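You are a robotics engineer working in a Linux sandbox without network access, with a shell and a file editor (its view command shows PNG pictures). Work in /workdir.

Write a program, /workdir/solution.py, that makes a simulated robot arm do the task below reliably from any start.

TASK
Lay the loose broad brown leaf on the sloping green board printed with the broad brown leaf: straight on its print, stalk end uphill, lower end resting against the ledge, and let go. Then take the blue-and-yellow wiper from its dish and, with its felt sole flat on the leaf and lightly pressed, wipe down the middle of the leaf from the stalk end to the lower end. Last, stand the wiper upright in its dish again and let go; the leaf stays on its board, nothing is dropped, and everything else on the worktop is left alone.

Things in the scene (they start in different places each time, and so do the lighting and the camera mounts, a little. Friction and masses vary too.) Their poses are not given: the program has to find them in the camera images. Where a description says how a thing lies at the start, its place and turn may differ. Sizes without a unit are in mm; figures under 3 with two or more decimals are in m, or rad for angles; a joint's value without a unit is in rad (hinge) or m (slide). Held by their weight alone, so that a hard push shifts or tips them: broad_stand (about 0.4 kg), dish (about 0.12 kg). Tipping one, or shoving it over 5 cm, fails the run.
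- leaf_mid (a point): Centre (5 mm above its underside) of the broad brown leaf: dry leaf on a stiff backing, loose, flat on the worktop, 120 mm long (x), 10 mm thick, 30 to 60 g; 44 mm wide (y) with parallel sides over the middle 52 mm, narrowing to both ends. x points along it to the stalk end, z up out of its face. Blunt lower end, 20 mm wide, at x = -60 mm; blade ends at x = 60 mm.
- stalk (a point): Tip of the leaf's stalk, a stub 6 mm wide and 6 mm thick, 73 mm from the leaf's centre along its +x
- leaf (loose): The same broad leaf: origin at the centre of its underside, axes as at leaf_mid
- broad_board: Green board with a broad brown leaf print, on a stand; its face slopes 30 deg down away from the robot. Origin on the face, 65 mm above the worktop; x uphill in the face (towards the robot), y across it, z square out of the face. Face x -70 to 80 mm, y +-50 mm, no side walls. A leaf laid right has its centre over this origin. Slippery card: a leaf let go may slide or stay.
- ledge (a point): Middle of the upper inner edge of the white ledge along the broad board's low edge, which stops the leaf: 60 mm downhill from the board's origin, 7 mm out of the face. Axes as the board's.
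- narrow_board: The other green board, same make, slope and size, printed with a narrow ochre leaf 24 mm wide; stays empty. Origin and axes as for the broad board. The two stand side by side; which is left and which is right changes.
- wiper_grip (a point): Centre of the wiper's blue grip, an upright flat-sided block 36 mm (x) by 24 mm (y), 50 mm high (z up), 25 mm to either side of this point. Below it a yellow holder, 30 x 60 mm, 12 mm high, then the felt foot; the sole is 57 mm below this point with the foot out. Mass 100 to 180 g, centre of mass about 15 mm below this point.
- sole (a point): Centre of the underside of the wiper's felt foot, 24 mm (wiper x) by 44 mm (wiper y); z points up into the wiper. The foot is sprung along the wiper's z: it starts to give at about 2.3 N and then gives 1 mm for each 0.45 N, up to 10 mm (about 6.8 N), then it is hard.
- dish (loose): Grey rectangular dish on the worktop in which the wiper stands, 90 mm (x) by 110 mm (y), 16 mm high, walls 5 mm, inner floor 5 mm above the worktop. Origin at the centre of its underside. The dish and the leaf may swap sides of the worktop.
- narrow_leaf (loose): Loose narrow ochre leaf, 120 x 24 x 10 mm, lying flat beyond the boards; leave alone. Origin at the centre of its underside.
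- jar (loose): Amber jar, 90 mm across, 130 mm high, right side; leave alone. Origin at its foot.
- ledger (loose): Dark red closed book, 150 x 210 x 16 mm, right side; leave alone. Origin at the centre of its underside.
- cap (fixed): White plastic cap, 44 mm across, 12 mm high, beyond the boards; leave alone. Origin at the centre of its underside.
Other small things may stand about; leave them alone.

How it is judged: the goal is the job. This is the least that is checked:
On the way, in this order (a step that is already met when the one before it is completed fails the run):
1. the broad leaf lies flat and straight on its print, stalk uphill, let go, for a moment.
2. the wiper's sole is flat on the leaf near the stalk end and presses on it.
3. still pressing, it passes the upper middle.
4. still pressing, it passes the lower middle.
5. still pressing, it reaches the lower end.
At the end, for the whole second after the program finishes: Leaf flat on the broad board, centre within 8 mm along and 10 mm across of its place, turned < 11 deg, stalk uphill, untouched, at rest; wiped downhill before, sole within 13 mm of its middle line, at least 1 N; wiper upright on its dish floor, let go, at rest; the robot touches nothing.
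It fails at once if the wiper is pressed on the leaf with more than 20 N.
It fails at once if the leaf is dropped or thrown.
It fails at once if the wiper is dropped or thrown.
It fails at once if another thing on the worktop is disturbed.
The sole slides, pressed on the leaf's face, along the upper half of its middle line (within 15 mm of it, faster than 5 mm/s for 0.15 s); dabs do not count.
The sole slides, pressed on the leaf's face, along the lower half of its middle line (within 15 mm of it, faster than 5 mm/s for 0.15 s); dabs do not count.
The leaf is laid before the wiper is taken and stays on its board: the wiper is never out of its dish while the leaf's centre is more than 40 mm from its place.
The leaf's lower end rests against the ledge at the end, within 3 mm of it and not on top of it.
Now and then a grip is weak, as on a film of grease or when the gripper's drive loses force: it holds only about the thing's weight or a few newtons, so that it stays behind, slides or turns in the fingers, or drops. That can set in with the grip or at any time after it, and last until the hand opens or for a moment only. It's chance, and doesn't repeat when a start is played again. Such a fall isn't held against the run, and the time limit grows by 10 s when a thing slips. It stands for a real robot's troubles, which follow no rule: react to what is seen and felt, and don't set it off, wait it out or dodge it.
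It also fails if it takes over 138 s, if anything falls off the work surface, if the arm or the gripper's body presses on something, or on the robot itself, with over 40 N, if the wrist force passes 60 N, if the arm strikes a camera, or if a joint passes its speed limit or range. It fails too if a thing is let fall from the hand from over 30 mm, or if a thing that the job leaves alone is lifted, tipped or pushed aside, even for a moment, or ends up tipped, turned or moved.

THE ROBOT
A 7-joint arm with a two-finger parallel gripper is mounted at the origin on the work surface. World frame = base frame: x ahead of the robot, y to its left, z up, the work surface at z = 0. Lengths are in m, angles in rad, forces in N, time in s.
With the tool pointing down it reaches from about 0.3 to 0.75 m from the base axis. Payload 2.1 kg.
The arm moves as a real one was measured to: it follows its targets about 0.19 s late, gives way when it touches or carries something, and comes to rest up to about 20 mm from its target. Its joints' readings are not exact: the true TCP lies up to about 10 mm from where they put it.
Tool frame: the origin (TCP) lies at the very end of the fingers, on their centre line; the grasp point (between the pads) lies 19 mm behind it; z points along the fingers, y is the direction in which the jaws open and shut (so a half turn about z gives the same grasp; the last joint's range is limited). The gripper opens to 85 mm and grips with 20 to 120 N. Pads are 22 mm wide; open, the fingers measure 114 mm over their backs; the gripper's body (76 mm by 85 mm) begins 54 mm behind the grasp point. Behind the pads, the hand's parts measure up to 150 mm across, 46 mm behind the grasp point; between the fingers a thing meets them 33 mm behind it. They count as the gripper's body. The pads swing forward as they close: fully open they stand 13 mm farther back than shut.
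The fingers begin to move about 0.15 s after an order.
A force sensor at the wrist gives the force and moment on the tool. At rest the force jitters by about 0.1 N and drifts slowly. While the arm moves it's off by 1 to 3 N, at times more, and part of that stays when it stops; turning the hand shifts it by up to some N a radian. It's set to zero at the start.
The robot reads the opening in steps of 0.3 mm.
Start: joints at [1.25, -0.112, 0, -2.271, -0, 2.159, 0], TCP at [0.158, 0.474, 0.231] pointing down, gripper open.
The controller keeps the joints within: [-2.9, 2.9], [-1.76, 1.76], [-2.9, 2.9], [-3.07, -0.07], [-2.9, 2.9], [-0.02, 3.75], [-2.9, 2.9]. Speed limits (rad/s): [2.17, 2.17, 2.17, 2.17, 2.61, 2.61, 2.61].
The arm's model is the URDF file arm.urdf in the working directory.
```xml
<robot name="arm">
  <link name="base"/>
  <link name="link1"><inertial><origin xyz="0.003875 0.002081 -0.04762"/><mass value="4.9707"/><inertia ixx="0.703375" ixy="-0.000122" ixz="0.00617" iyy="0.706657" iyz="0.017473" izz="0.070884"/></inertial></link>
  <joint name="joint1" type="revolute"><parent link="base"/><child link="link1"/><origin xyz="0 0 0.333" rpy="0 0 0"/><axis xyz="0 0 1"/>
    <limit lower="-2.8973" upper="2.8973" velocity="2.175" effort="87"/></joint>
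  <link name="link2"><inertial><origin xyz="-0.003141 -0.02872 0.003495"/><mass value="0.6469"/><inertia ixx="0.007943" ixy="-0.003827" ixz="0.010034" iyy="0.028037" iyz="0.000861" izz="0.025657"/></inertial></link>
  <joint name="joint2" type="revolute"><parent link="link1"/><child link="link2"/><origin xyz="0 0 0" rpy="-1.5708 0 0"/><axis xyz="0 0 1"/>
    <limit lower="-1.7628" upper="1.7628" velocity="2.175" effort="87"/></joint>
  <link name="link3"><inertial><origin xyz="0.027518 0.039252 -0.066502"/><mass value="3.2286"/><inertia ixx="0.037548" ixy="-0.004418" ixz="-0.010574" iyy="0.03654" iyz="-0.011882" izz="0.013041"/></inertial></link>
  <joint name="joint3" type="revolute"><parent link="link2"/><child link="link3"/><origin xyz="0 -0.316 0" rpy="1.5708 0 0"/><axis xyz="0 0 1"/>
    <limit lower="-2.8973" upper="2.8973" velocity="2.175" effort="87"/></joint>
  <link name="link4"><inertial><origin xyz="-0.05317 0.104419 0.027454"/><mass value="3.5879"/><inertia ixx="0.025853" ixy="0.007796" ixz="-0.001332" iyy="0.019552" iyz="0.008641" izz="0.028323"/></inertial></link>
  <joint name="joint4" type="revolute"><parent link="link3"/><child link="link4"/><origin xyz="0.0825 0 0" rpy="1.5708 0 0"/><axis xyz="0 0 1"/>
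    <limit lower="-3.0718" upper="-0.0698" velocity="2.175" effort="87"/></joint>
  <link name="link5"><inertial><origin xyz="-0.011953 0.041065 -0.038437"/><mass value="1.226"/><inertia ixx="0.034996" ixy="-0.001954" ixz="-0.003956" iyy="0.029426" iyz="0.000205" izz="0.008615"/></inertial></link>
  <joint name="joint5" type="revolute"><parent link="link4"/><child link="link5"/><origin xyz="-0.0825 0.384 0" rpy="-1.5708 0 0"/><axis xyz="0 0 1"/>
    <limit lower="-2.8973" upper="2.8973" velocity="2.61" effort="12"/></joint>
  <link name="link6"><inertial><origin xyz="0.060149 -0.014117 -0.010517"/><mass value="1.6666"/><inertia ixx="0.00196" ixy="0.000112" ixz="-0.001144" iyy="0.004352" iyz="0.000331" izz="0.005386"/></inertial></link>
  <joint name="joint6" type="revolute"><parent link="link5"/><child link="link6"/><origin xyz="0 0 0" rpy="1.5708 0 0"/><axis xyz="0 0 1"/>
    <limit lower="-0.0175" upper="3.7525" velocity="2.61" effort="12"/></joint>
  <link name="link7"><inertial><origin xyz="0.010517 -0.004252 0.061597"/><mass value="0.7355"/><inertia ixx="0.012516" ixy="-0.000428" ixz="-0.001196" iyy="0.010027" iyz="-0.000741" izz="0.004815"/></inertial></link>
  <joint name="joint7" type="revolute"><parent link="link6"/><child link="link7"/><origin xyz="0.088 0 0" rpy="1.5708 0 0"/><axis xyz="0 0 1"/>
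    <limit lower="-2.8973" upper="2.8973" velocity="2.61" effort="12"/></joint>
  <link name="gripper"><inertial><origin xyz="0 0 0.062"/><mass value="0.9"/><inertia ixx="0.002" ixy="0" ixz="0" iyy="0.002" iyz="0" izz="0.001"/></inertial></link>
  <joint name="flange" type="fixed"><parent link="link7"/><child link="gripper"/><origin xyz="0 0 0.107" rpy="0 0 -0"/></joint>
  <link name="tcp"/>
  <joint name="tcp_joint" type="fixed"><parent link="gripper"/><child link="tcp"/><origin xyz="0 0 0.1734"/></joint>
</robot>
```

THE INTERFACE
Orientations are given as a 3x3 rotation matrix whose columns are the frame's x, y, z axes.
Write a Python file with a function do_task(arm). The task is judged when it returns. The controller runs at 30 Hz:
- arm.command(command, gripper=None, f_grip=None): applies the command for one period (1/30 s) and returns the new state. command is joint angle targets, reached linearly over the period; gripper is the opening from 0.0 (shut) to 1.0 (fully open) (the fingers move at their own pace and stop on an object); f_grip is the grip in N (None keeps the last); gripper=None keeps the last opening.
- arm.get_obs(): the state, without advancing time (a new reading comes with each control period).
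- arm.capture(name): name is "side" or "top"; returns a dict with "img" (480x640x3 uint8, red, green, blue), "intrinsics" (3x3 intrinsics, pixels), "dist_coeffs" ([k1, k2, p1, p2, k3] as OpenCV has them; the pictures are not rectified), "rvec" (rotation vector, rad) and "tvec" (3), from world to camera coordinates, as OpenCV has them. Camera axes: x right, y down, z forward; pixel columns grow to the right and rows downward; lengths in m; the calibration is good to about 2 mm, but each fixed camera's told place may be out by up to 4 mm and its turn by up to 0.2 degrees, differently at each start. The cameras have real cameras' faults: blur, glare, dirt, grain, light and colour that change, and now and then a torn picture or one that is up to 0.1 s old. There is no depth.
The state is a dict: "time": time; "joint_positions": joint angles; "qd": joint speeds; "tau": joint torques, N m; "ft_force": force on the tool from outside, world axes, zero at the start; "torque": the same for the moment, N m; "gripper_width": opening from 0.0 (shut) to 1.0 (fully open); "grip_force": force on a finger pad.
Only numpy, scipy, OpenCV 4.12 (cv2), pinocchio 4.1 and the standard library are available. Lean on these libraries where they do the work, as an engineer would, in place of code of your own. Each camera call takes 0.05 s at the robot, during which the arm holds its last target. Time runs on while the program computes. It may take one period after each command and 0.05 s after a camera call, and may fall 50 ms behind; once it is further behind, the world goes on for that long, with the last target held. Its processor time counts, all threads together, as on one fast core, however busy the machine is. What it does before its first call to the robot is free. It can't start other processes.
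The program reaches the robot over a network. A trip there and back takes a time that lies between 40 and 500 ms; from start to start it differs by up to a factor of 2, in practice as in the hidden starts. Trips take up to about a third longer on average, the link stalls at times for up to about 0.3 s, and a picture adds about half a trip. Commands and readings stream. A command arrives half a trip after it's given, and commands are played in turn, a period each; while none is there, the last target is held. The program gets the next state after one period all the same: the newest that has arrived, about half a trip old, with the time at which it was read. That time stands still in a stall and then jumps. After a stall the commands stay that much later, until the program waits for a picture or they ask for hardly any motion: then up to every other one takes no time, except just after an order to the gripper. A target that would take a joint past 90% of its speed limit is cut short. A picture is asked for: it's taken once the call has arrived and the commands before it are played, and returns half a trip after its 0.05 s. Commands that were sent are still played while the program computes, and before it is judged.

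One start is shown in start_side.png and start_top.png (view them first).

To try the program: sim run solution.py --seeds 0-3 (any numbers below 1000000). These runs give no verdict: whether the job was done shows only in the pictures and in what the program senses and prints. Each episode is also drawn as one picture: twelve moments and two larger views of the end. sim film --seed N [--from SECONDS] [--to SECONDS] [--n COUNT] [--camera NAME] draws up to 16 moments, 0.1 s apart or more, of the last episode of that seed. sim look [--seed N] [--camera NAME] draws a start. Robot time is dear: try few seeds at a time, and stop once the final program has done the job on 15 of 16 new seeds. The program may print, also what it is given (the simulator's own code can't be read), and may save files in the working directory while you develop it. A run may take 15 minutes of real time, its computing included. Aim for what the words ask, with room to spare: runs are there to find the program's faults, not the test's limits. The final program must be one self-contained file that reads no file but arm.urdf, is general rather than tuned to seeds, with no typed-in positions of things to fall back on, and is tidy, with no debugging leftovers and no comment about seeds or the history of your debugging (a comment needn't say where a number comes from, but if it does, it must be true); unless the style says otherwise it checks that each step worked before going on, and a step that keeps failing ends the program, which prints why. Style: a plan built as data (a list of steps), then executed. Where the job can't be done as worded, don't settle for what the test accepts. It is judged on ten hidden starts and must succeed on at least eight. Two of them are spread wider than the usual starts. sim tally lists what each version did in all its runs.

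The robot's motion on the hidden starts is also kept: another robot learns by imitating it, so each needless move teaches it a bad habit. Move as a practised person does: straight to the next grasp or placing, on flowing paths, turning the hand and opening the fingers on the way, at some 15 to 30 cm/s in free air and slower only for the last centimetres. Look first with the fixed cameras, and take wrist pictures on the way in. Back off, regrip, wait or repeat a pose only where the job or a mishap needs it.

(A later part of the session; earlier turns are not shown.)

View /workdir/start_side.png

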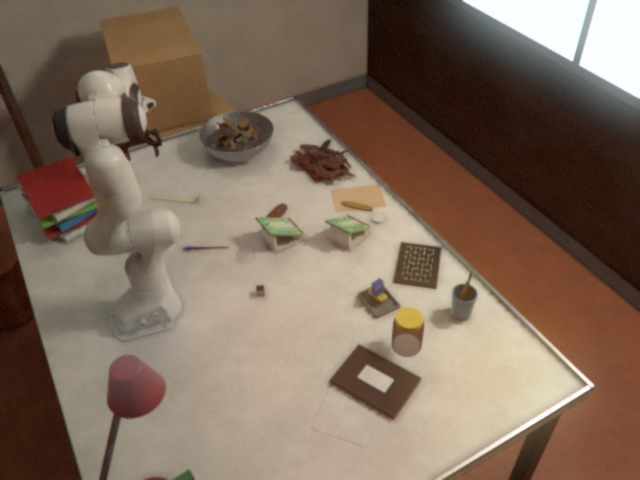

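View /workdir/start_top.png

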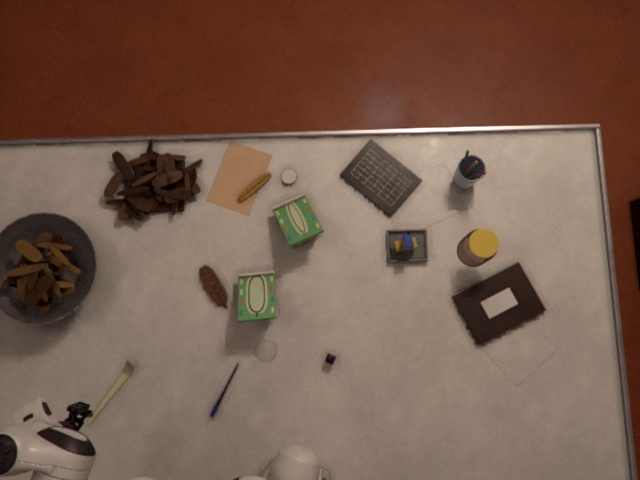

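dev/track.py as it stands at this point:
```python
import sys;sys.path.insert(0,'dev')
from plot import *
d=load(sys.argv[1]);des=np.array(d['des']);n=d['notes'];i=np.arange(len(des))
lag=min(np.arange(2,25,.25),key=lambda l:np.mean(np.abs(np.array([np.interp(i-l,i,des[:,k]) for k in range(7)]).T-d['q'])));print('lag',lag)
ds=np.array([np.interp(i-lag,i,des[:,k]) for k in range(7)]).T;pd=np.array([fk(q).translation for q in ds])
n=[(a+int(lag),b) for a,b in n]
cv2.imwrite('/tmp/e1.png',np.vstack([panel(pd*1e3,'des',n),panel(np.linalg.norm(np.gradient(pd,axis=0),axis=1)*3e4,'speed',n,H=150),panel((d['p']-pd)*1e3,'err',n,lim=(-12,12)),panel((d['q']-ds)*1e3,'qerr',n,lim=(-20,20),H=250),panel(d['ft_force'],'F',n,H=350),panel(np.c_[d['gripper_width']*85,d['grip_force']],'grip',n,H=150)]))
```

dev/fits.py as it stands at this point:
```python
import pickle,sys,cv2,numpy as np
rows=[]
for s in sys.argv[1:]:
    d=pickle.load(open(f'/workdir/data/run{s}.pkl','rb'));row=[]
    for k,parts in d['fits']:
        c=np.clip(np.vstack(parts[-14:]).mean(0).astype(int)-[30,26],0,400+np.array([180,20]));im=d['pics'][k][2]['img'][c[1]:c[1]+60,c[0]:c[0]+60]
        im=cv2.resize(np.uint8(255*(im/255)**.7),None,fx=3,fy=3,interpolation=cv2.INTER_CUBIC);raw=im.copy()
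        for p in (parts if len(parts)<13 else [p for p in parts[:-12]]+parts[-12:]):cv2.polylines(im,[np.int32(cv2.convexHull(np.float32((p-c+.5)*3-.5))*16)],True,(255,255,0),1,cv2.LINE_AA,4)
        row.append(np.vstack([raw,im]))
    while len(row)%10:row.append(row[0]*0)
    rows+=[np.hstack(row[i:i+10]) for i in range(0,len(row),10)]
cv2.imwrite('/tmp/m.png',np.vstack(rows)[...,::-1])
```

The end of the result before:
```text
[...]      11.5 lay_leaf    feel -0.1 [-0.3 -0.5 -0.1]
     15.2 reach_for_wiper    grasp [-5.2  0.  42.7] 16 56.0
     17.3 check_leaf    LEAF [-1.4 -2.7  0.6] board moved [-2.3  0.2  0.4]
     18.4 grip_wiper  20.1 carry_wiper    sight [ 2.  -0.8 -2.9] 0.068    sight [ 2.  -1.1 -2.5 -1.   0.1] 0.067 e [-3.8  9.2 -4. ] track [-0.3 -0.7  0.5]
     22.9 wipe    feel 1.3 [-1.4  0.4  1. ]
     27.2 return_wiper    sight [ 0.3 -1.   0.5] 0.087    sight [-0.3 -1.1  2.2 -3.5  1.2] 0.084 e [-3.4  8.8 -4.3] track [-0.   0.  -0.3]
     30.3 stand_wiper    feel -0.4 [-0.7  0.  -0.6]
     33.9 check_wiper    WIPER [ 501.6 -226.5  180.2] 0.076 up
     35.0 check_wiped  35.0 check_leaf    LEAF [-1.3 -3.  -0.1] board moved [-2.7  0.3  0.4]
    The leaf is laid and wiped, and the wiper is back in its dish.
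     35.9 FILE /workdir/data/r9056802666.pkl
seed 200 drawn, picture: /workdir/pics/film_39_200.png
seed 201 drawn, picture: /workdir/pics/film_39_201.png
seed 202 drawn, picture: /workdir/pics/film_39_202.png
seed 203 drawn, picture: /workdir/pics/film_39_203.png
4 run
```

```bash
cd /workdir && python3 dev/track.py data/run201.pkl; sim film --seed 201 --from 25.5 --to 29.5 --n 8 --camera side; python3 dev/fits.py 200 201 202 203
```

View /tmp/e1.png

View /tmp/m.png

```text
lag 16.5
picture: /workdir/pics/part_1_201.png
```

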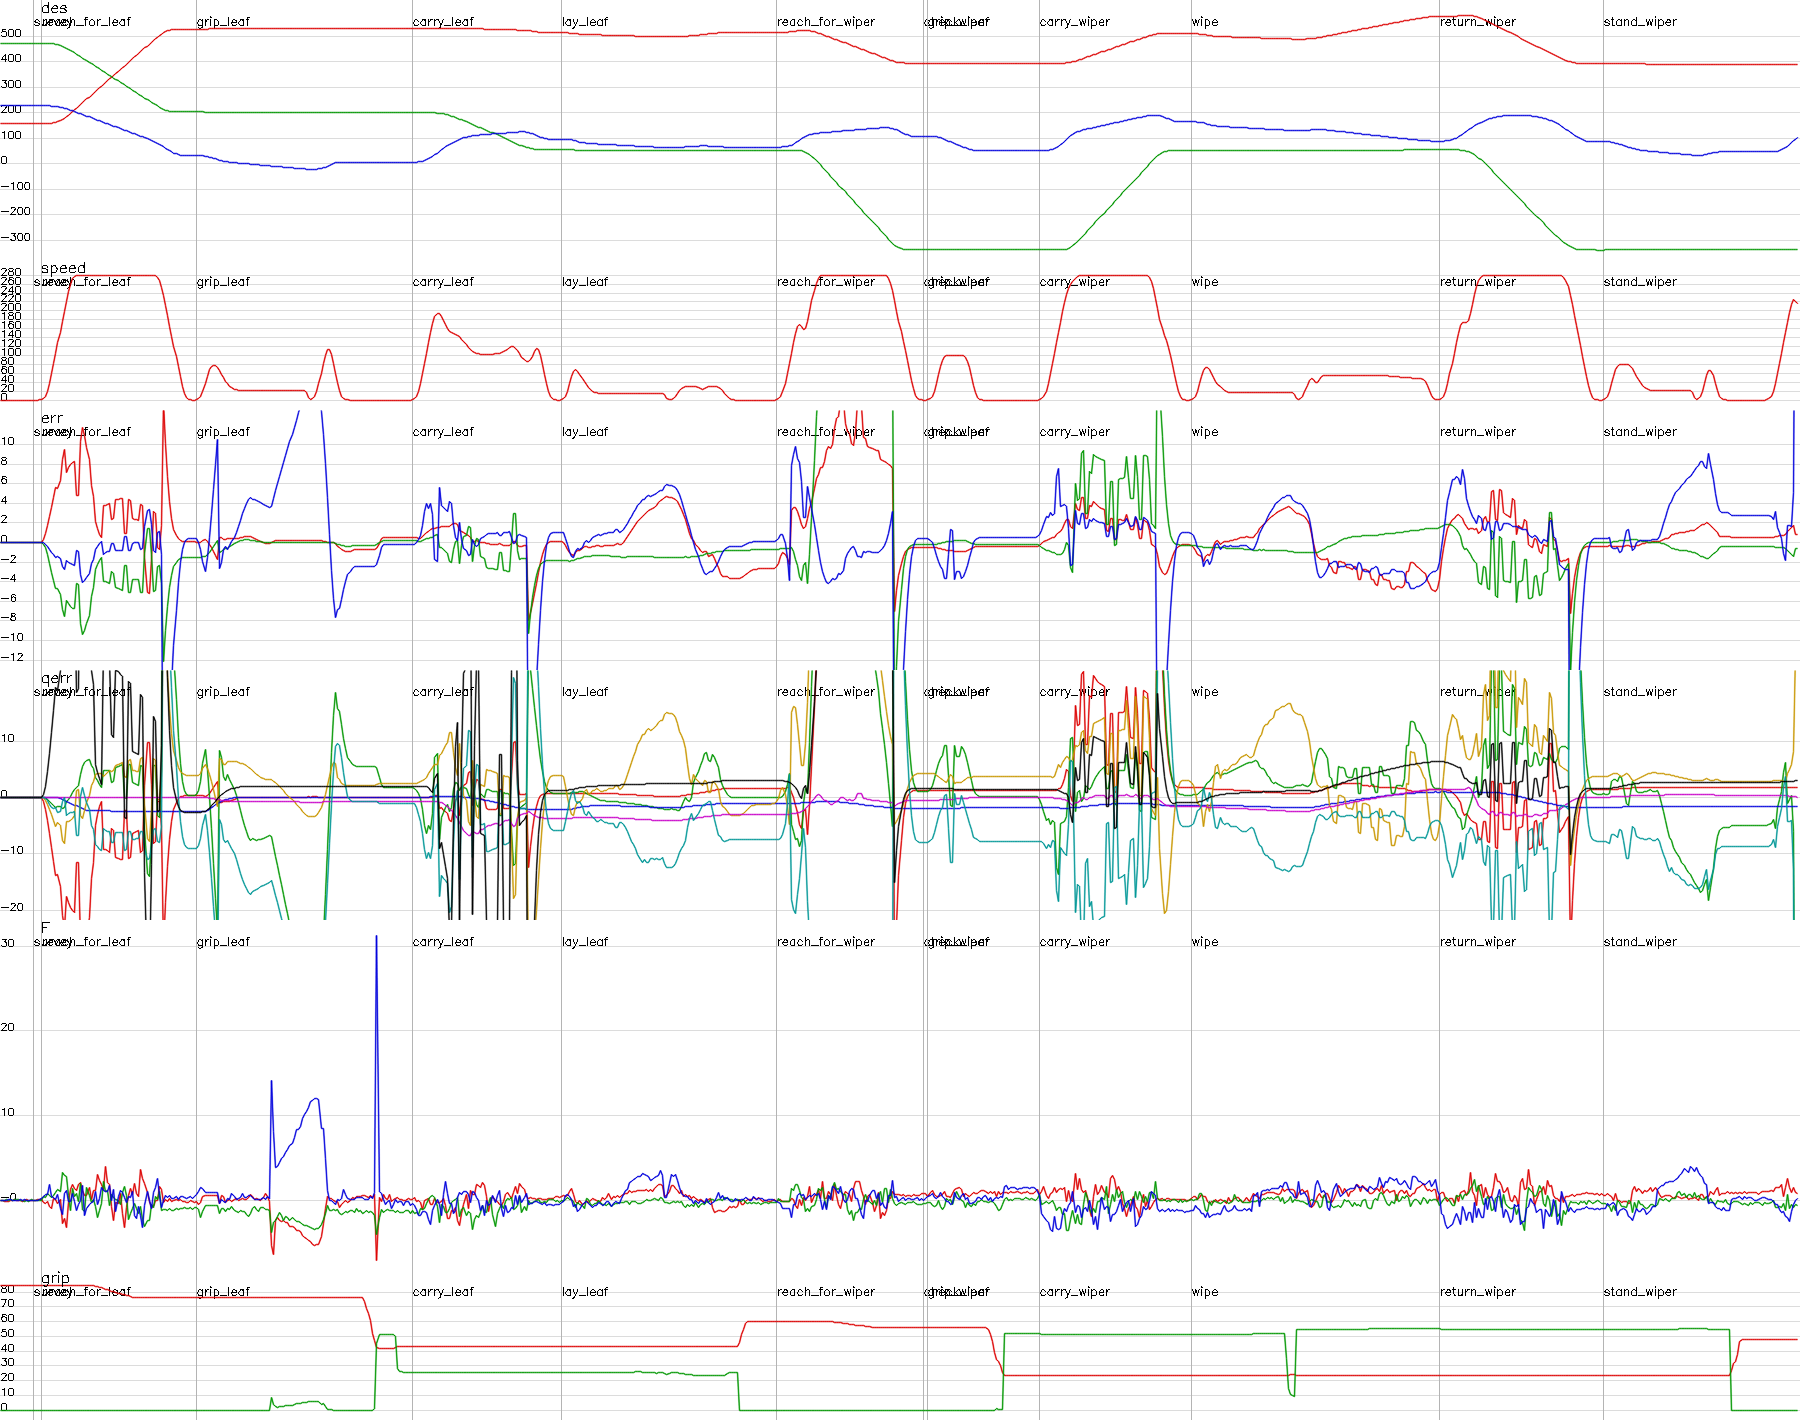

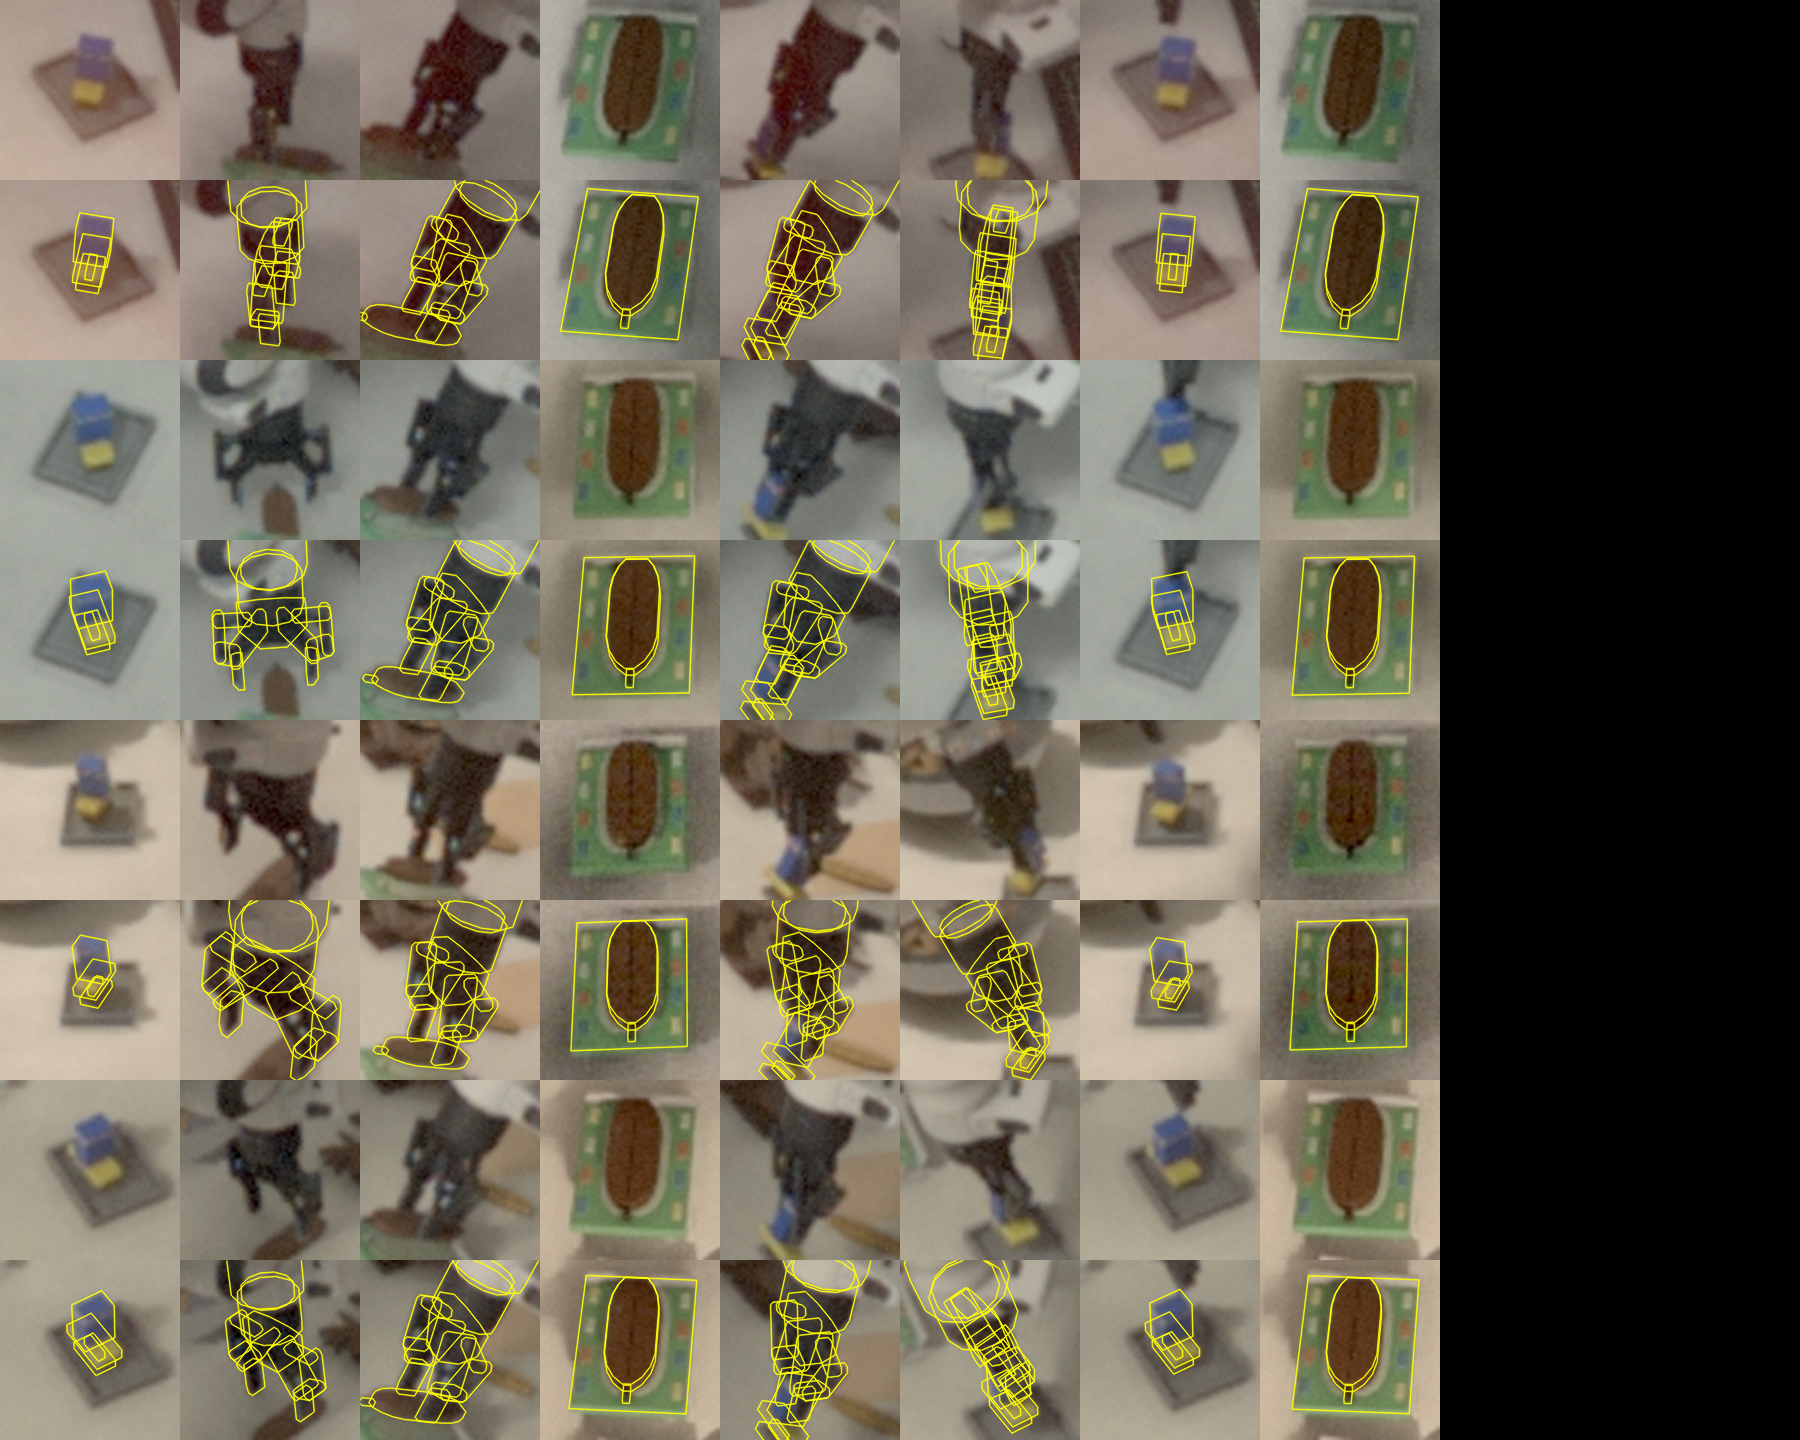

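```bash
cd /workdir && md5sum solution.py && sim run solution.py --seeds 204-209
```

```text
b719a404bb9dc2d96568e8df1c226ee2  solution.py
seed 204: ran (32.25 s, 1.34 s of it while the program computed)
  peaks (forces smoothed over 0.04 s; joint_speed as a share of its limit): {'wrist_N': 7.56, 'joint_speed': 0.43}
  printed:
    The leaf is laid and wiped, and the wiper is back in its dish.
seed 205: ran (33.42 s, 1.28 s of it while the program computed)
  peaks (forces smoothed over 0.04 s; joint_speed as a share of its limit): {'wrist_N': 8.5, 'joint_speed': 0.53}
  printed:
    The leaf is laid and wiped, and the wiper is back in its dish.
seed 206: ran (38.54 s, 1.38 s of it while the program computed)
  peaks (forces smoothed over 0.04 s; joint_speed as a share of its limit): {'wrist_N': 9.27, 'joint_speed': 0.69}
  printed:
    The leaf is laid and wiped, and the wiper is back in its dish.
seed 207: ran (36.89 s, 1.24 s of it while the program computed)
  peaks (forces smoothed over 0.04 s; joint_speed as a share of its limit): {'wrist_N': 9.62, 'joint_speed': 0.68}
  printed:
    The leaf is laid and wiped, and the wiper is back in its dish.
seed 208: ran (35.64 s, 1.52 s of it while the program computed)
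  peaks (forces smoothed over 0.04 s; joint_speed as a share of its limit): {'wrist_N': 9.57, 'joint_speed': 0.56}
  printed:
    The leaf is laid and wiped, and the wiper is back in its dish.
seed 209: ran (37.73 s, 1.31 s of it while the program computed)
  peaks (forces smoothed over 0.04 s; joint_speed as a share of its limit): {'wrist_N': 9.15, 'joint_speed': 0.34}
  printed:
    The leaf is laid and wiped, and the wiper is back in its dish.
seed 204 drawn, picture: /workdir/pics/film_45_204.png
seed 205 drawn, picture: /workdir/pics/film_45_205.png
seed 206 drawn, picture: /workdir/pics/film_45_206.png
seed 207 drawn, picture: /workdir/pics/film_45_207.png
seed 208 drawn, picture: /workdir/pics/film_45_208.png
seed 209 drawn, picture: /workdir/pics/film_45_209.png
6 run
```

```bash
cd /workdir && cat > dev/ends.py <<'P'
import sys,glob,cv2,numpy as np
rows=[]
for s in sys.argv[1:]:
    im=cv2.imread(sorted(glob.glob(f'/workdir/pics/film_*_{s}.png'))[-1])[675:]
    r=np.hstack([im[90:330,80:520],im[80:320,740:1100]]);cv2.putText(r,s,(5,230),0,.6,(0,255,255),2);rows.append(r)
while len(rows)%2:rows.append(rows[0]*0)
cv2.imwrite('/tmp/m.png',cv2.resize(np.vstack([np.hstack(rows[i:i+2]) for i in range(0,len(rows),2)]),None,fx=1.25,fy=1.25,interpolation=cv2.INTER_CUBIC))
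P
python3 dev/ends.py 204 205 206 207 208 209; sim film --seed 207 --from 24 --to 29 --n 8 --camera side
```

View /tmp/m.png

```text
picture: /workdir/pics/part_2_207.png
```

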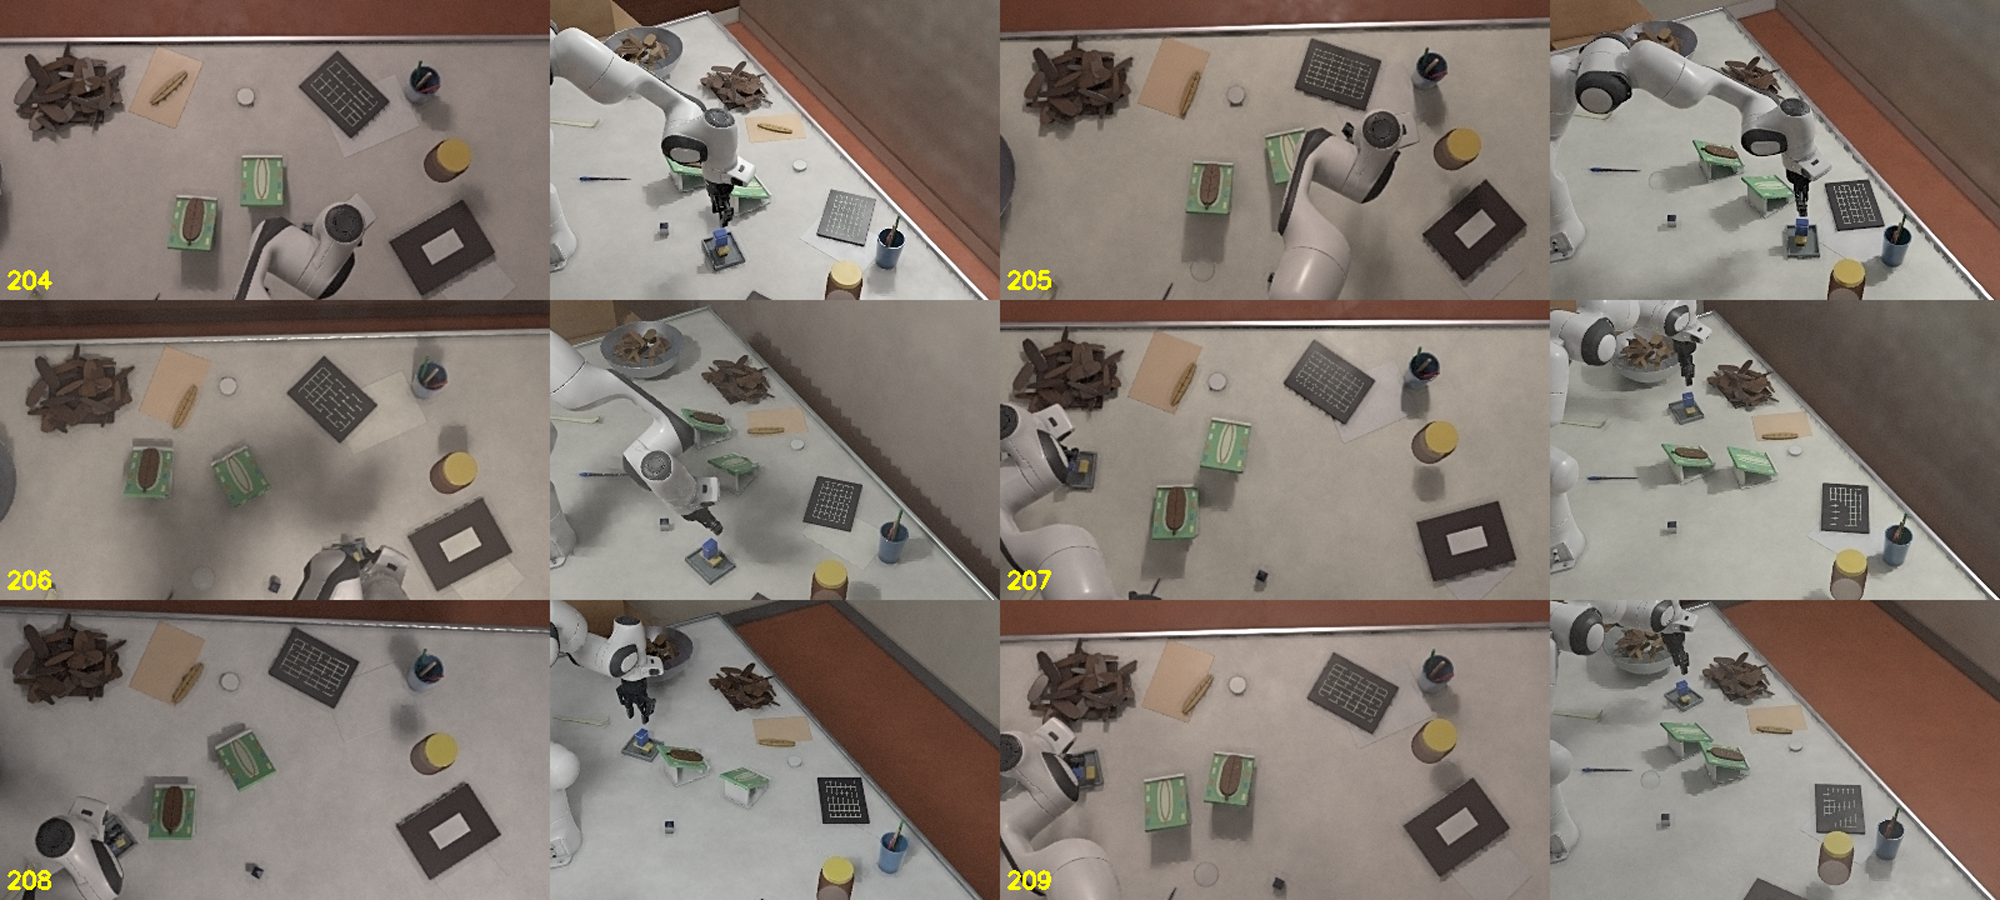

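View /workdir/pics/part_2_207.png

```bash
cd /workdir && sim run solution.py --seeds 210-215; python3 dev/ends.py 210 211 212 213 214 215; sim tally | tail -8
```

View /tmp/m.png

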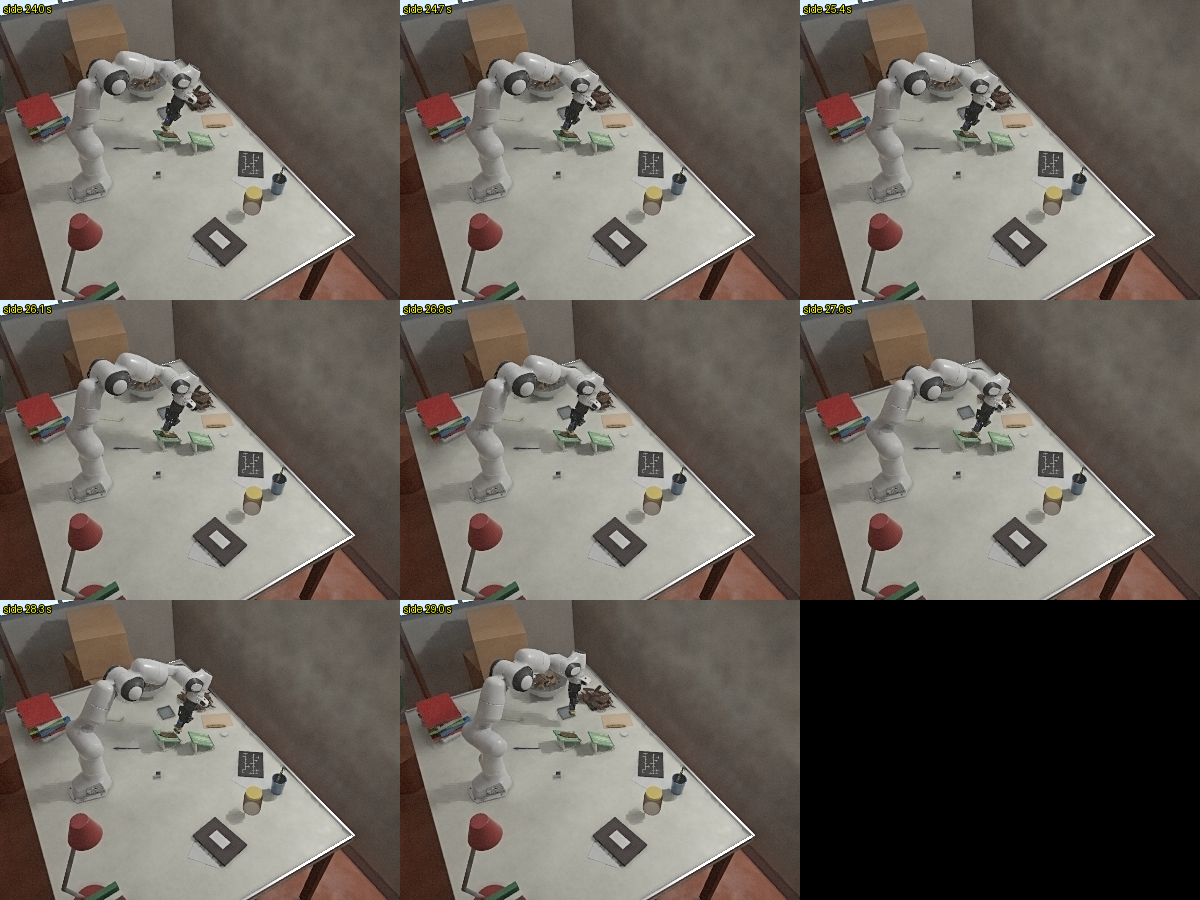

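```text
seed 210: ran (38.48 s, 1.37 s of it while the program computed)
  peaks (forces smoothed over 0.04 s; joint_speed as a share of its limit): {'wrist_N': 9.71, 'joint_speed': 0.56}
  printed:
    The leaf is laid and wiped, and the wiper is back in its dish.
seed 211: ran (36.83 s, 1.19 s of it while the program computed)
  peaks (forces smoothed over 0.04 s; joint_speed as a share of its limit): {'wrist_N': 12.09, 'joint_speed': 0.69}
  printed:
    The leaf is laid and wiped, and the wiper is back in its dish.
seed 212: ran (37.7 s, 1.4 s of it while the program computed)
  peaks (forces smoothed over 0.04 s; joint_speed as a share of its limit): {'wrist_N': 9.46, 'joint_speed': 0.53}
  printed:
    The leaf is laid and wiped, and the wiper is back in its dish.
seed 213: ran (35.24 s, 1.33 s of it while the program computed)
  peaks (forces smoothed over 0.04 s; joint_speed as a share of its limit): {'wrist_N': 13.47, 'joint_speed': 0.69}
  printed:
    The leaf is laid and wiped, and the wiper is back in its dish.
seed 214: ran (34.04 s, 1.4 s of it while the program computed)
  peaks (forces smoothed over 0.04 s; joint_speed as a share of its limit): {'wrist_N': 8.71, 'joint_speed': 0.69}
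  printed:
    The leaf is laid and wiped, and the wiper is back in its dish.
seed 215: ran (48.9 s, 2.42 s of it while the program computed)
  peaks (forces smoothed over 0.04 s; joint_speed as a share of its limit): {'wrist_N': 9.36, 'joint_speed': 0.69}
  printed:
    Could not carry the leaf to its board: the leaf slipped out of the fingers.
    The leaf is laid and wiped, and the wiper is back in its dish.
seed 210 drawn, picture: /workdir/pics/film_51_210.png
seed 211 drawn, picture: /workdir/pics/film_51_211.png
seed 212 drawn, picture: /workdir/pics/film_51_212.png
seed 213 drawn, picture: /workdir/pics/film_51_213.png
seed 214 drawn, picture: /workdir/pics/film_51_214.png
seed 215 drawn, picture: /workdir/pics/film_51_215.png
6 run
version 13, dev/inj_111.py: 1 runs, on seeds 111; peak wrist force 9 N, highest fall 64 mm, largest shift of a thing to be left alone 0 mm
version 14, dev/inj_110.py: 1 runs, on seeds 110; peak wrist force 13 N, highest fall 72 mm, largest shift of a thing to be left alone 0 mm
version 15, dev/logged.py: 3 runs, on seeds 150-152; peak wrist force 13 N, highest fall 1 mm, largest shift of a thing to be left alone 0 mm
version 16, dev/inj_152.py: 1 runs, on seeds 152; peak wrist force 9 N, highest fall 0 mm, largest shift of a thing to be left alone 0 mm
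version 17, dev/inj_153.py: 1 runs, on seeds 153; peak wrist force 12 N, highest fall 0 mm, largest shift of a thing to be left alone 0 mm
version 18, dev/inj_153.py: 1 runs, on seeds 153; peak wrist force 12 N, highest fall 0 mm, largest shift of a thing to be left alone 0 mm
version 19, dev/logged.py: 4 runs, on seeds 200-203; peak wrist force 13 N, highest fall 1 mm, largest shift of a thing to be left alone 0 mm
version 20, solution.py as it stands: 12 runs, on seeds 204-215; peak wrist force 14 N, highest fall 4 mm, largest shift of a thing to be left alone 0 mm
```

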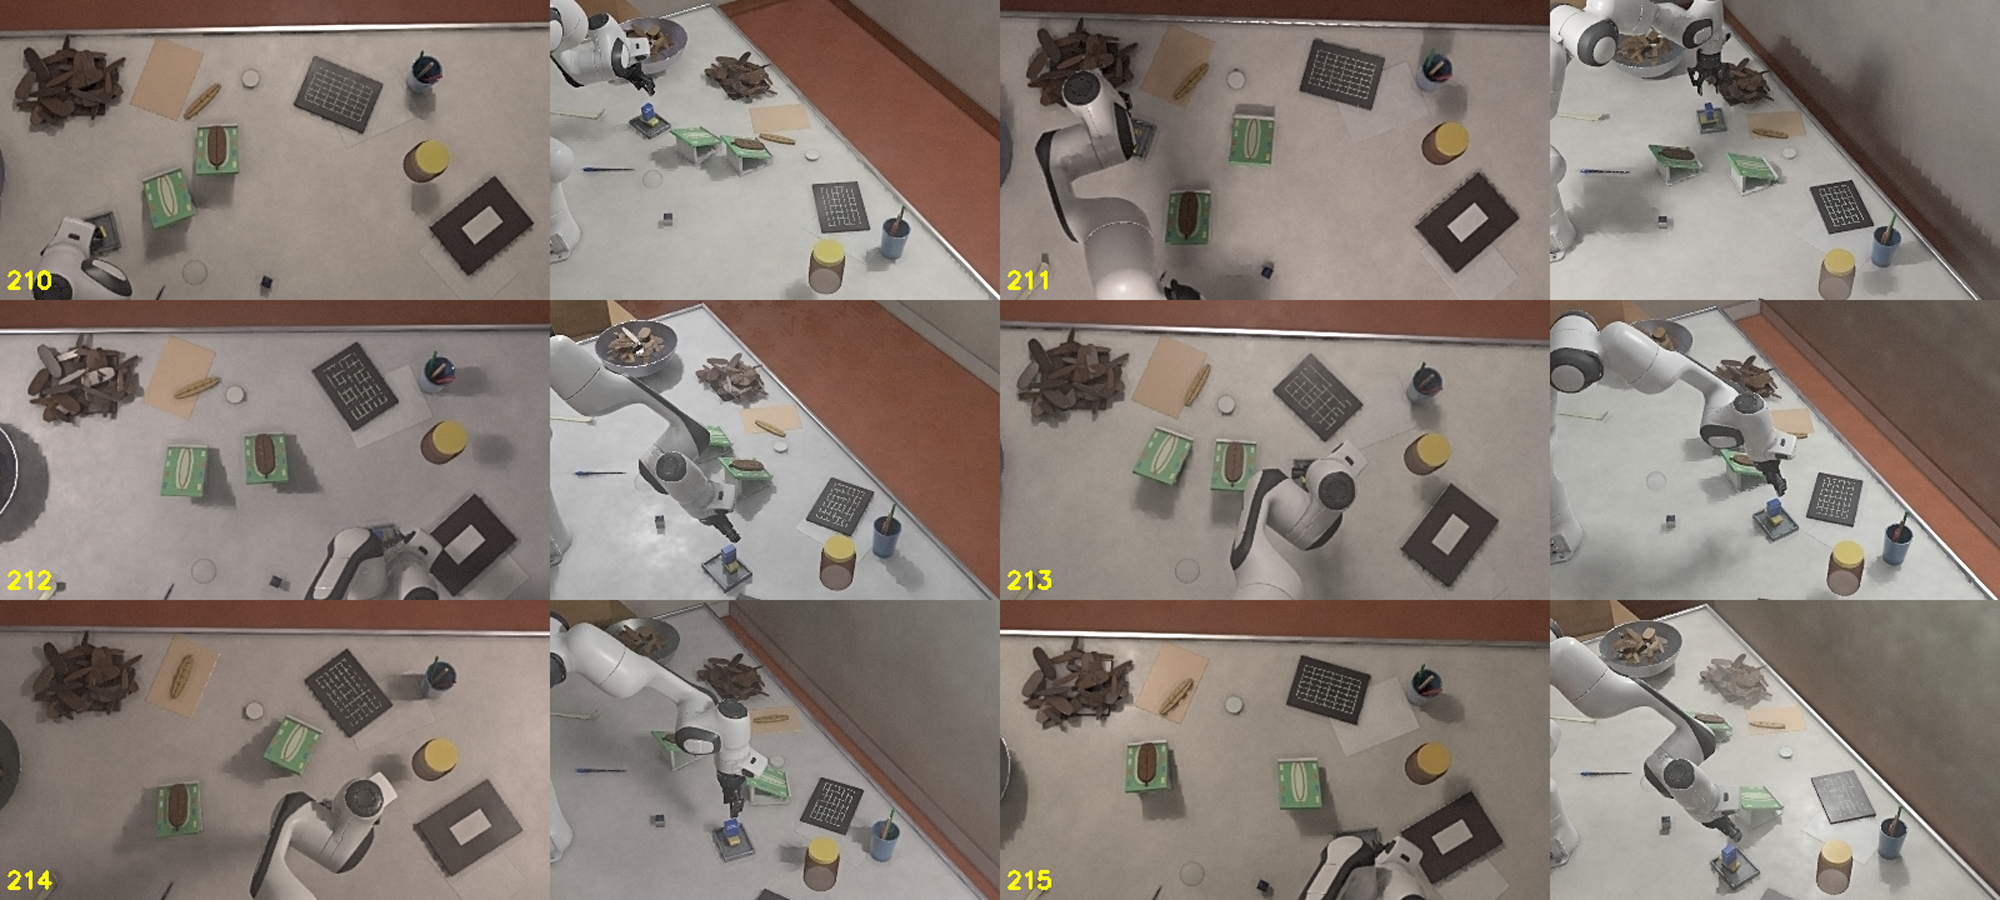

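```bash
cd /workdir && sim film --seed 215 --from 6 --to 17 --n 12 --camera side; md5sum solution.py; grep -n -i "seed\|debug\|open(\|pickle" solution.py; grep -n "#" solution.py | grep -v -- "-----"
```

View /workdir/pics/part_3_215.png

```text
picture: /workdir/pics/part_3_215.png
b719a404bb9dc2d96568e8df1c226ee2  solution.py
62:# Shapes. A model is a list of (colour name, corners of a convex solid), drawn first to last.
63:# The helpers take mm and give m.
137:# The wiper's origin is the centre of its sole.
141:# The arm's last link and the bulge on its side, in the hand frame.
153:# width: between the pads; pinch: height on the thing at which the pads hold it.
158:# A toppled wiper rests on a narrow face of its grip, or on the grip's top edge and one end of the holder.
163:# Vision
166:# Pictures are kept as brightness, red-green and yellow-blue.
168:# The wiper's parts are drawn towards their usual colours, so that they cannot stand in for other things.
176:# misfit: the share of the picture's variance that the model leaves unexplained;
177:# doubt: a covariance of the values, from how far they can move before the misfit grows by 4 %.
465:# The arm
468:# The arm's servo, as identified from its joint torques: springs and dampers at the joints and at
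469:# the flange, dry friction in the joints, and a weight in the hand that it does not make up for.
477:SAG = 4.5 * MM            # the hand is usually this much lower than the joints' readings say
495:        # Errors of the seven joint readings and of the world's origin, kept by a Kalman filter.
508:    # Kinematics
554:    # Senses
577:        spread *= max(1, offsets @ np.linalg.solve(spread, offsets) / 9)  # an outlier counts for less
593:    # Motion
692:# The job
695:TIP_GAP = 4 * MM          # finger tips above the leaf's underside
696:HOVER = 25 * MM           # height above a surface from which it is approached by touch
697:LAY_UPHILL = 10 * MM      # the leaf is set down this far from the ledge
701:FOOT_GIVE = 2 * MM        # of the sprung foot under that force
702:ROOM = 20 * MM            # wanted between the hand and other things
703:NEAREST = 0.37            # arcs swing out to about this far from the base axis
704:STRETCHED_ELBOW = -1.2    # joint 4 beyond this is avoided
705:SIGHTING_BIAS = 2 * MM    # the hand is fitted this much too high in side pictures
706:# Slides and turns in the fingers that are believed. The thin leaf cannot slide out without
707:# dropping, and its shadow can pass for a small turn.
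756:        self.earlier_side = None  # the backdrop against which the hand is sighted
757:        self.bare_views = None    # the first two views, without the wiper
759:        self.home = None          # where the wiper stood in its dish
760:        self.fallen = None        # the Thing as which to grip the wiper if it has fallen
761:        self.destination = None   # where the thing in the hand is to go
762:        self.held = None          # the Thing in the hand
763:        self.grasp = None         # the hand's pose in the frame of the thing it holds or reaches for
764:        self.located = False      # whether the leaf and the wiper are where they were last seen or put
767:    # Looking
879:    # Moving about
913:        # The sidestep gets a thing out from under a board's overhang.
922:            control = np.c_[points, [0, 0, 0, 0.15, 0.9, 1, 1]]  # the last column: how far the posture has changed
943:        if thing is THE_LEAF:  # a board that it lies on is not in the way
993:    # The leaf
1053:    # The wiper
1157:# The plan
1215:# After a failed step these are run, and then whatever of the plan is still needed.
```

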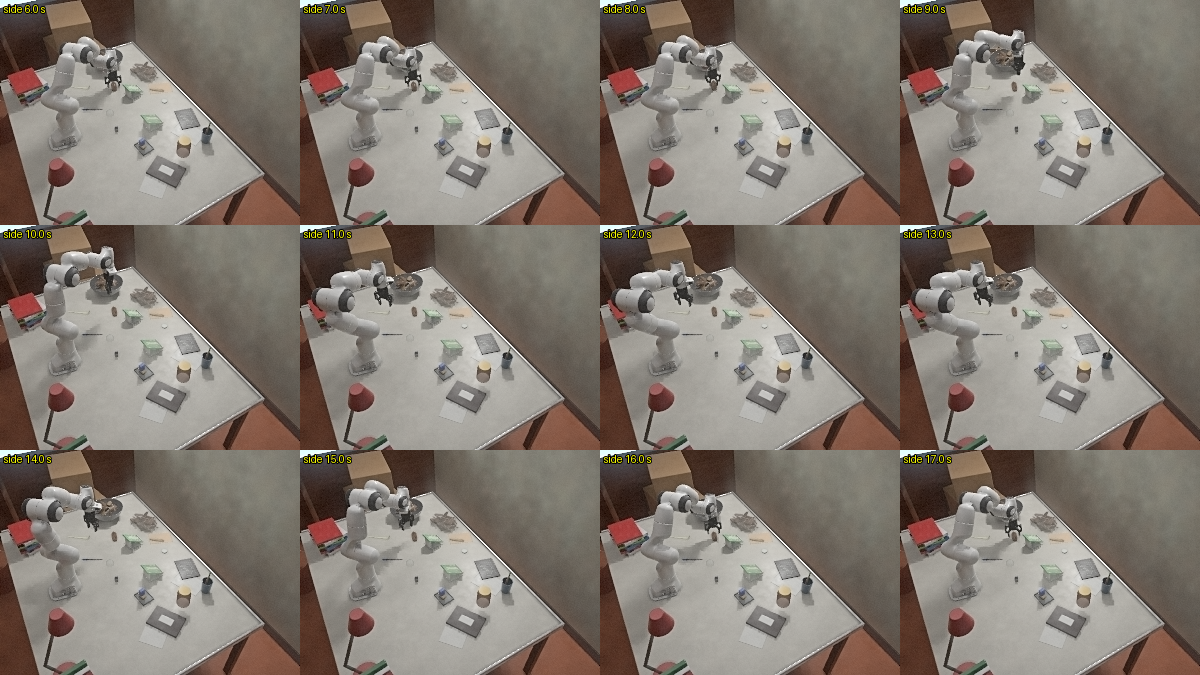

